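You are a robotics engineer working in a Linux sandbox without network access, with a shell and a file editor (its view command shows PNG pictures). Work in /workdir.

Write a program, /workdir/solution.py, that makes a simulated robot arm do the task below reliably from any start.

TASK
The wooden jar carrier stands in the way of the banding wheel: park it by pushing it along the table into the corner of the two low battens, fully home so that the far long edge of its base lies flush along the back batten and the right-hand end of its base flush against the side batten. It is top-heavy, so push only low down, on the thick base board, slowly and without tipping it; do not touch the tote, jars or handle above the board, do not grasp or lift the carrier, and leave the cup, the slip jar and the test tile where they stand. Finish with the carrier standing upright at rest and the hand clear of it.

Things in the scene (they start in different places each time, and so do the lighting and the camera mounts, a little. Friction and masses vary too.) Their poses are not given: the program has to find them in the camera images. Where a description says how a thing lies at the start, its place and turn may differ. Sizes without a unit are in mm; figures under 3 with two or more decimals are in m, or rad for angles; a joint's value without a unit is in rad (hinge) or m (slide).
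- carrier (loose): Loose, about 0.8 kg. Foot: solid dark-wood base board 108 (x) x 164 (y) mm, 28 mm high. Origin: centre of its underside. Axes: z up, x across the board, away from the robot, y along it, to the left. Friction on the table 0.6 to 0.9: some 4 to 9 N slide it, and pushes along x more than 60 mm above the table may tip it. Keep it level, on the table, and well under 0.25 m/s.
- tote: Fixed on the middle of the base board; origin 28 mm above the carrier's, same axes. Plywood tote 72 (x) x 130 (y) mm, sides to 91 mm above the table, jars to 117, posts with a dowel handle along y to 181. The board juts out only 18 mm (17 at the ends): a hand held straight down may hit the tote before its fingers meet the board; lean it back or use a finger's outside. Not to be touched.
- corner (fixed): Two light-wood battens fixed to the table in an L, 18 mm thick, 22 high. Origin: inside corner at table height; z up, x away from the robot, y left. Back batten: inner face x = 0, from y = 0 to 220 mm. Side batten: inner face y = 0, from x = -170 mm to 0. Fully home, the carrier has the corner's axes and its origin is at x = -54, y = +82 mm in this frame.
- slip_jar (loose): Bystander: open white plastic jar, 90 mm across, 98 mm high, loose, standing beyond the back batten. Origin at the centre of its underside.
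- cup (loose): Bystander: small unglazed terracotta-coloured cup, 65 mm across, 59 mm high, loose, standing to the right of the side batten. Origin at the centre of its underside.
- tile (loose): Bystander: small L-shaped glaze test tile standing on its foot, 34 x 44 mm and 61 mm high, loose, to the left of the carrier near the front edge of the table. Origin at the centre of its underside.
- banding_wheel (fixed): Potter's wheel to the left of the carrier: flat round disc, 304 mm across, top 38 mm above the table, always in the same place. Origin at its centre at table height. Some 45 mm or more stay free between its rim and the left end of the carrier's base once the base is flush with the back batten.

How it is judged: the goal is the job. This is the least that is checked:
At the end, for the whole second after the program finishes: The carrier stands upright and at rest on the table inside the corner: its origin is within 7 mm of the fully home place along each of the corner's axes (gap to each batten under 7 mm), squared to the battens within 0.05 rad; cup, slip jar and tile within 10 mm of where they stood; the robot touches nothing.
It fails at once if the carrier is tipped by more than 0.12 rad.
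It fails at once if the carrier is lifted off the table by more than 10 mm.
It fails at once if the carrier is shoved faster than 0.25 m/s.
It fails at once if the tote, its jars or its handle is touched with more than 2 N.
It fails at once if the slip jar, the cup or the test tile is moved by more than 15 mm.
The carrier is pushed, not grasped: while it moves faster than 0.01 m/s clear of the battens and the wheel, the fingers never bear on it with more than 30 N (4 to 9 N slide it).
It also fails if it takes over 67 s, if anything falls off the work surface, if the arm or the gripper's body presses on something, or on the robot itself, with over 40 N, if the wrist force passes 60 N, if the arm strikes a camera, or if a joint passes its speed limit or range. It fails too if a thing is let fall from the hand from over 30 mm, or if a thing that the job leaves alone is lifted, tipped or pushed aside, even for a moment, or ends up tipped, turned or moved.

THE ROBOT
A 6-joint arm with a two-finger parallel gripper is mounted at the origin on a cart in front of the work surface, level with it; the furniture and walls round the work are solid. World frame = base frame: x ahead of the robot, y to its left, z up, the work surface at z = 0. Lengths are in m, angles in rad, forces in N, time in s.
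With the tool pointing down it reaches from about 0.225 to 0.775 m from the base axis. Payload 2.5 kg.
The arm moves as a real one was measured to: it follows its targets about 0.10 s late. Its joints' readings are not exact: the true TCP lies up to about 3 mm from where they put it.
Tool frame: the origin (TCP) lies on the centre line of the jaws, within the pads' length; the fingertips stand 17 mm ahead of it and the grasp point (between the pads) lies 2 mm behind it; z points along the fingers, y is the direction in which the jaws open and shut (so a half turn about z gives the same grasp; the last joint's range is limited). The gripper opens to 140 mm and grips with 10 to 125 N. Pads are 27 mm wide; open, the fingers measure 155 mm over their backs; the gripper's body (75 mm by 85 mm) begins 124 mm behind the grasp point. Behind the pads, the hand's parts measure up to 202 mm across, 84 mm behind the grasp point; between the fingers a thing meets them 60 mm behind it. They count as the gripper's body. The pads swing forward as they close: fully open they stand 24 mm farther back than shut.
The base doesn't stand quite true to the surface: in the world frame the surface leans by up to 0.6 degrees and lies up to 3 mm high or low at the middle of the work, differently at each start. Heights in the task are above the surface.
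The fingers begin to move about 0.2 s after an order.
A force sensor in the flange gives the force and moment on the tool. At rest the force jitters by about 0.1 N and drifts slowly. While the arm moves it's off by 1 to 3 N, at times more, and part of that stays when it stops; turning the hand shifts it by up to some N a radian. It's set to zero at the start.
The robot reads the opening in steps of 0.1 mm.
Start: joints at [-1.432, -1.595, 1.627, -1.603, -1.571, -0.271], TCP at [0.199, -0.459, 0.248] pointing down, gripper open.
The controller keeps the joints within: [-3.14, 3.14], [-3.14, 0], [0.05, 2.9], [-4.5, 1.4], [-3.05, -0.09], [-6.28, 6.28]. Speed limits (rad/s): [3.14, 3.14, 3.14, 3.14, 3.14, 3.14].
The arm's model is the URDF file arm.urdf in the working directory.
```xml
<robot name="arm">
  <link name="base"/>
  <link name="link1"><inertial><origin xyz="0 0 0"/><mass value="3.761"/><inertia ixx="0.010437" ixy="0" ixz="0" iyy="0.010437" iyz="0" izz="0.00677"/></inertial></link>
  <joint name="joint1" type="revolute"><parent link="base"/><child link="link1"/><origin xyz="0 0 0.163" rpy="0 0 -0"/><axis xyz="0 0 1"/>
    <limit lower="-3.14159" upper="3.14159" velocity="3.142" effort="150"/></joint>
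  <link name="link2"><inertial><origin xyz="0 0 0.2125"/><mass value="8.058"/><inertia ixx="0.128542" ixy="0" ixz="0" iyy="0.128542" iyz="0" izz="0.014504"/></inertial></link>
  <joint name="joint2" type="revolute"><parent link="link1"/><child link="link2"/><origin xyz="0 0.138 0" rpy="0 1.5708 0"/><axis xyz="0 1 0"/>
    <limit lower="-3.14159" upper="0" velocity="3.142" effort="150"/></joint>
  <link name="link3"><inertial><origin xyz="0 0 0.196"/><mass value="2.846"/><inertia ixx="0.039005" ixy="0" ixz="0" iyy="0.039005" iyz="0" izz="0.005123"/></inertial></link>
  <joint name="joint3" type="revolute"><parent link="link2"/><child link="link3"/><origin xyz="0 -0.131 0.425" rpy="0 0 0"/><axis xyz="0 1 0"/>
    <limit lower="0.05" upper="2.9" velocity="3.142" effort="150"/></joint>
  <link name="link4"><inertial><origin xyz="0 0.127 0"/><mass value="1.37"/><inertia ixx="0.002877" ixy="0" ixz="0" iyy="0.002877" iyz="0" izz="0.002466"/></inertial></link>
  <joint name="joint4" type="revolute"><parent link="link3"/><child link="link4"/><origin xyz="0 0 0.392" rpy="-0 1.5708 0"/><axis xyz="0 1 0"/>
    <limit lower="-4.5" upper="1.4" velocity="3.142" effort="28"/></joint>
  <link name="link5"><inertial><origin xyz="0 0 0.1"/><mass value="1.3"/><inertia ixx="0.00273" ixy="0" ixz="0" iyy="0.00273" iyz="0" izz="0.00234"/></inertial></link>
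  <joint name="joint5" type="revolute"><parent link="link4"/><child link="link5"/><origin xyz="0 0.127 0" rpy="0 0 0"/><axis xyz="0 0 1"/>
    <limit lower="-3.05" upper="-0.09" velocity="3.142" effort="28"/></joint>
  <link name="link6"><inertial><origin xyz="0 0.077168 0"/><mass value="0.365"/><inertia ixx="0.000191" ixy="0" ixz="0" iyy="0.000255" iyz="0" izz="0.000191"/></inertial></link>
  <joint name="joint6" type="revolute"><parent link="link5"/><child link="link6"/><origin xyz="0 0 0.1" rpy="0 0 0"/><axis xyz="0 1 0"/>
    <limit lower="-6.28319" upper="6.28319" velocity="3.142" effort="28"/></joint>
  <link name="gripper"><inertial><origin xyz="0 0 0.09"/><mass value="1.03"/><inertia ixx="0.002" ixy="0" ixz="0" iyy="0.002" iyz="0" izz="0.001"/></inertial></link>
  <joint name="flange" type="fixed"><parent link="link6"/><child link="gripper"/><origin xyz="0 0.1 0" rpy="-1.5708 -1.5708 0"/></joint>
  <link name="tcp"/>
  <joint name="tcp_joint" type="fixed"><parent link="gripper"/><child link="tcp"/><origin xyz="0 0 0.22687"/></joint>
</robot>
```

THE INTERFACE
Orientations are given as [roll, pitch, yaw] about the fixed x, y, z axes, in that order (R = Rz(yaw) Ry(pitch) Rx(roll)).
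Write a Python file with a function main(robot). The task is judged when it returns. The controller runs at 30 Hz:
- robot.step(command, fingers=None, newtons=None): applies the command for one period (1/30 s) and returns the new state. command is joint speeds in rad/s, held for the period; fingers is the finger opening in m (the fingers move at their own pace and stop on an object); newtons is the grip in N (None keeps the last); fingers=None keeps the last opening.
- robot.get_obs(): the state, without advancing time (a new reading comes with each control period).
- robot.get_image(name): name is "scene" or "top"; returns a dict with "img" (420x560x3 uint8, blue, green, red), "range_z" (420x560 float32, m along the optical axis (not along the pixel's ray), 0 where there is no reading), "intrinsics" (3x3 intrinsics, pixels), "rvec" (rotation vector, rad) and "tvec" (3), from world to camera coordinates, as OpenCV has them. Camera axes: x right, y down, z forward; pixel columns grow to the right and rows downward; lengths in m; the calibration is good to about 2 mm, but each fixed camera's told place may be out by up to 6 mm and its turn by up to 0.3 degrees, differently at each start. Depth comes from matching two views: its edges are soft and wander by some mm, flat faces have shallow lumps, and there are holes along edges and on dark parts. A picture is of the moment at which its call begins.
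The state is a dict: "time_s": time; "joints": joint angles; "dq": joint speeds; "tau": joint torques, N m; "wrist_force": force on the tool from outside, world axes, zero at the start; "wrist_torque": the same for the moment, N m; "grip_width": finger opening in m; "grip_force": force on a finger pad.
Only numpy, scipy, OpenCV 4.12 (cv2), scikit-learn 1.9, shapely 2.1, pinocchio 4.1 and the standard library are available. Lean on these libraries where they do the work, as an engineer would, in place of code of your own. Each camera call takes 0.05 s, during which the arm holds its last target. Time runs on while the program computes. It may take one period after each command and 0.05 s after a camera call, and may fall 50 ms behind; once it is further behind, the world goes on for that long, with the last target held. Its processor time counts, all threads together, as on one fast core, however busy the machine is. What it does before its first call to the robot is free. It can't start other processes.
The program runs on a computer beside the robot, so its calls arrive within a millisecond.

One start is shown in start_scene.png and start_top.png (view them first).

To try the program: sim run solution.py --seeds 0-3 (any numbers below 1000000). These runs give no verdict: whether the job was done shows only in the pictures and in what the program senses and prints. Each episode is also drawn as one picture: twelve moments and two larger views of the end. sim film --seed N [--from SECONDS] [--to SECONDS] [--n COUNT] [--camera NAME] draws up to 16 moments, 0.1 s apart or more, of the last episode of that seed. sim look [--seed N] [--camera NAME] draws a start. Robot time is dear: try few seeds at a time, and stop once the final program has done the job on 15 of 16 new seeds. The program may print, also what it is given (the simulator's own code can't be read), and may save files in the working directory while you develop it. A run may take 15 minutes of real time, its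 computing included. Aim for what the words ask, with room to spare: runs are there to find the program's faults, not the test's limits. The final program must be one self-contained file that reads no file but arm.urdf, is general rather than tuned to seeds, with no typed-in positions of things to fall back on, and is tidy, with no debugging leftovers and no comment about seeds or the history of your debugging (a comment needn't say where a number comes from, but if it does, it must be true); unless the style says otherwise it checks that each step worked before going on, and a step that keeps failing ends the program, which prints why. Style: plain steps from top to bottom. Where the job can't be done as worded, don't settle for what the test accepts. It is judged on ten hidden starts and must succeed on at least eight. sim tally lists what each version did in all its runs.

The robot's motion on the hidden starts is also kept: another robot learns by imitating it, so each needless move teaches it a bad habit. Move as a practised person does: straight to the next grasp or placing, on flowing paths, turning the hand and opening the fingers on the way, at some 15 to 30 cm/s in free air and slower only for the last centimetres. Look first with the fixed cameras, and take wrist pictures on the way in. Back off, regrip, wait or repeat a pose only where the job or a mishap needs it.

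View /workdir/start_scene.png

View /workdir/start_top.png

```bash
cd /workdir; ls -la; cat arm.urdf; sim --help; sim run --help; sim look --help; sim film --help
```

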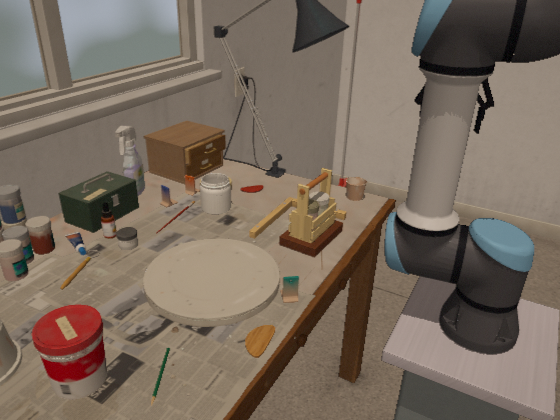

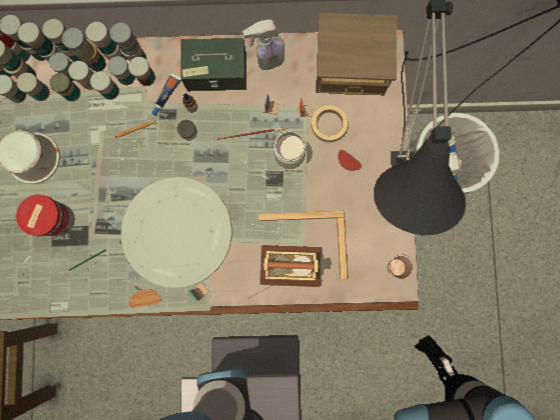

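```text
total 736
drwxr-xr-x  3 agent agent   4096 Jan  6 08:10 .
drwxr-xr-x 23 root  root    4096 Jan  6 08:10 ..
-rw-r--r--  1 agent agent   2854 Jan  1  1970 arm.urdf
drwxr-xr-x  2 agent agent   4096 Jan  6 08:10 pics
-rw-r--r--  1 agent agent 336513 Jan  1  1970 start_scene.png
-rw-r--r--  1 agent agent 396343 Jan  1  1970 start_top.png
<robot name="arm">
  <link name="base"/>
  <link name="link1"><inertial><origin xyz="0 0 0"/><mass value="3.761"/><inertia ixx="0.010437" ixy="0" ixz="0" iyy="0.010437" iyz="0" izz="0.00677"/></inertial></link>
  <joint name="joint1" type="revolute"><parent link="base"/><child link="link1"/><origin xyz="0 0 0.163" rpy="0 0 -0"/><axis xyz="0 0 1"/>
    <limit lower="-3.14159" upper="3.14159" velocity="3.142" effort="150"/></joint>
  <link name="link2"><inertial><origin xyz="0 0 0.2125"/><mass value="8.058"/><inertia ixx="0.128542" ixy="0" ixz="0" iyy="0.128542" iyz="0" izz="0.014504"/></inertial></link>
  <joint name="joint2" type="revolute"><parent link="link1"/><child link="link2"/><origin xyz="0 0.138 0" rpy="0 1.5708 0"/><axis xyz="0 1 0"/>
    <limit lower="-3.14159" upper="0" velocity="3.142" effort="150"/></joint>
  <link name="link3"><inertial><origin xyz="0 0 0.196"/><mass value="2.846"/><inertia ixx="0.039005" ixy="0" ixz="0" iyy="0.039005" iyz="0" izz="0.005123"/></inertial></link>
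  <joint name="joint3" type="revolute"><parent link="link2"/><child link="link3"/><origin xyz="0 -0.131 0.425" rpy="0 0 0"/><axis xyz="0 1 0"/>
    <limit lower="0.05" upper="2.9" velocity="3.142" effort="150"/></joint>
  <link name="link4"><inertial><origin xyz="0 0.127 0"/><mass value="1.37"/><inertia ixx="0.002877" ixy="0" ixz="0" iyy="0.002877" iyz="0" izz="0.002466"/></inertial></link>
  <joint name="joint4" type="revolute"><parent link="link3"/><child link="link4"/><origin xyz="0 0 0.392" rpy="-0 1.5708 0"/><axis xyz="0 1 0"/>
    <limit lower="-4.5" upper="1.4" velocity="3.142" effort="28"/></joint>
  <link name="link5"><inertial><origin xyz="0 0 0.1"/><mass value="1.3"/><inertia ixx="0.00273" ixy="0" ixz="0" iyy="0.00273" iyz="0" izz="0.00234"/></inertial></link>
  <joint name="joint5" type="revolute"><parent link="link4"/><child link="link5"/><origin xyz="0 0.127 0" rpy="0 0 0"/><axis xyz="0 0 1"/>
    <limit lower="-3.05" upper="-0.09" velocity="3.142" effort="28"/></joint>
  <link name="link6"><inertial><origin xyz="0 0.077168 0"/><mass value="0.365"/><inertia ixx="0.000191" ixy="0" ixz="0" iyy="0.000255" iyz="0" izz="0.000191"/></inertial></link>
  <joint name="joint6" type="revolute"><parent link="link5"/><child link="link6"/><origin xyz="0 0 0.1" rpy="0 0 0"/><axis xyz="0 1 0"/>
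    <limit lower="-6.28319" upper="6.28319" velocity="3.142" effort="28"/></joint>
  <link name="gripper"><inertial><origin xyz="0 0 0.09"/><mass value="1.03"/><inertia ixx="0.002" ixy="0" ixz="0" iyy="0.002" iyz="0" izz="0.001"/></inertial></link>
  <joint name="flange" type="fixed"><parent link="link6"/><child link="gripper"/><origin xyz="0 0.1 0" rpy="-1.5708 -1.5708 0"/></joint>
  <link name="tcp"/>
  <joint name="tcp_joint" type="fixed"><parent link="gripper"/><child link="tcp"/><origin xyz="0 0 0.22687"/></joint>
</robot>usage: sim [-h] {run,look,film,tally} ...

positional arguments:
  {run,look,film,tally}

options:
  -h, --help            show this help message and exit
usage: sim run [-h] [--seeds SEEDS] [--film] program

positional arguments:
  program

options:
  -h, --help     show this help message and exit
  --seeds SEEDS
  --film
usage: sim look [-h] [--seed SEED] [--camera CAMERA]

options:
  -h, --help       show this help message and exit
  --seed SEED
  --camera CAMERA
usage: sim film [-h] [--seed SEED] [--from START] [--to STOP] [--n N]
                [--camera CAMERA]

options:
  -h, --help       show this help message and exit
  --seed SEED
  --from START
  --to STOP
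  --n N
  --camera CAMERA
```

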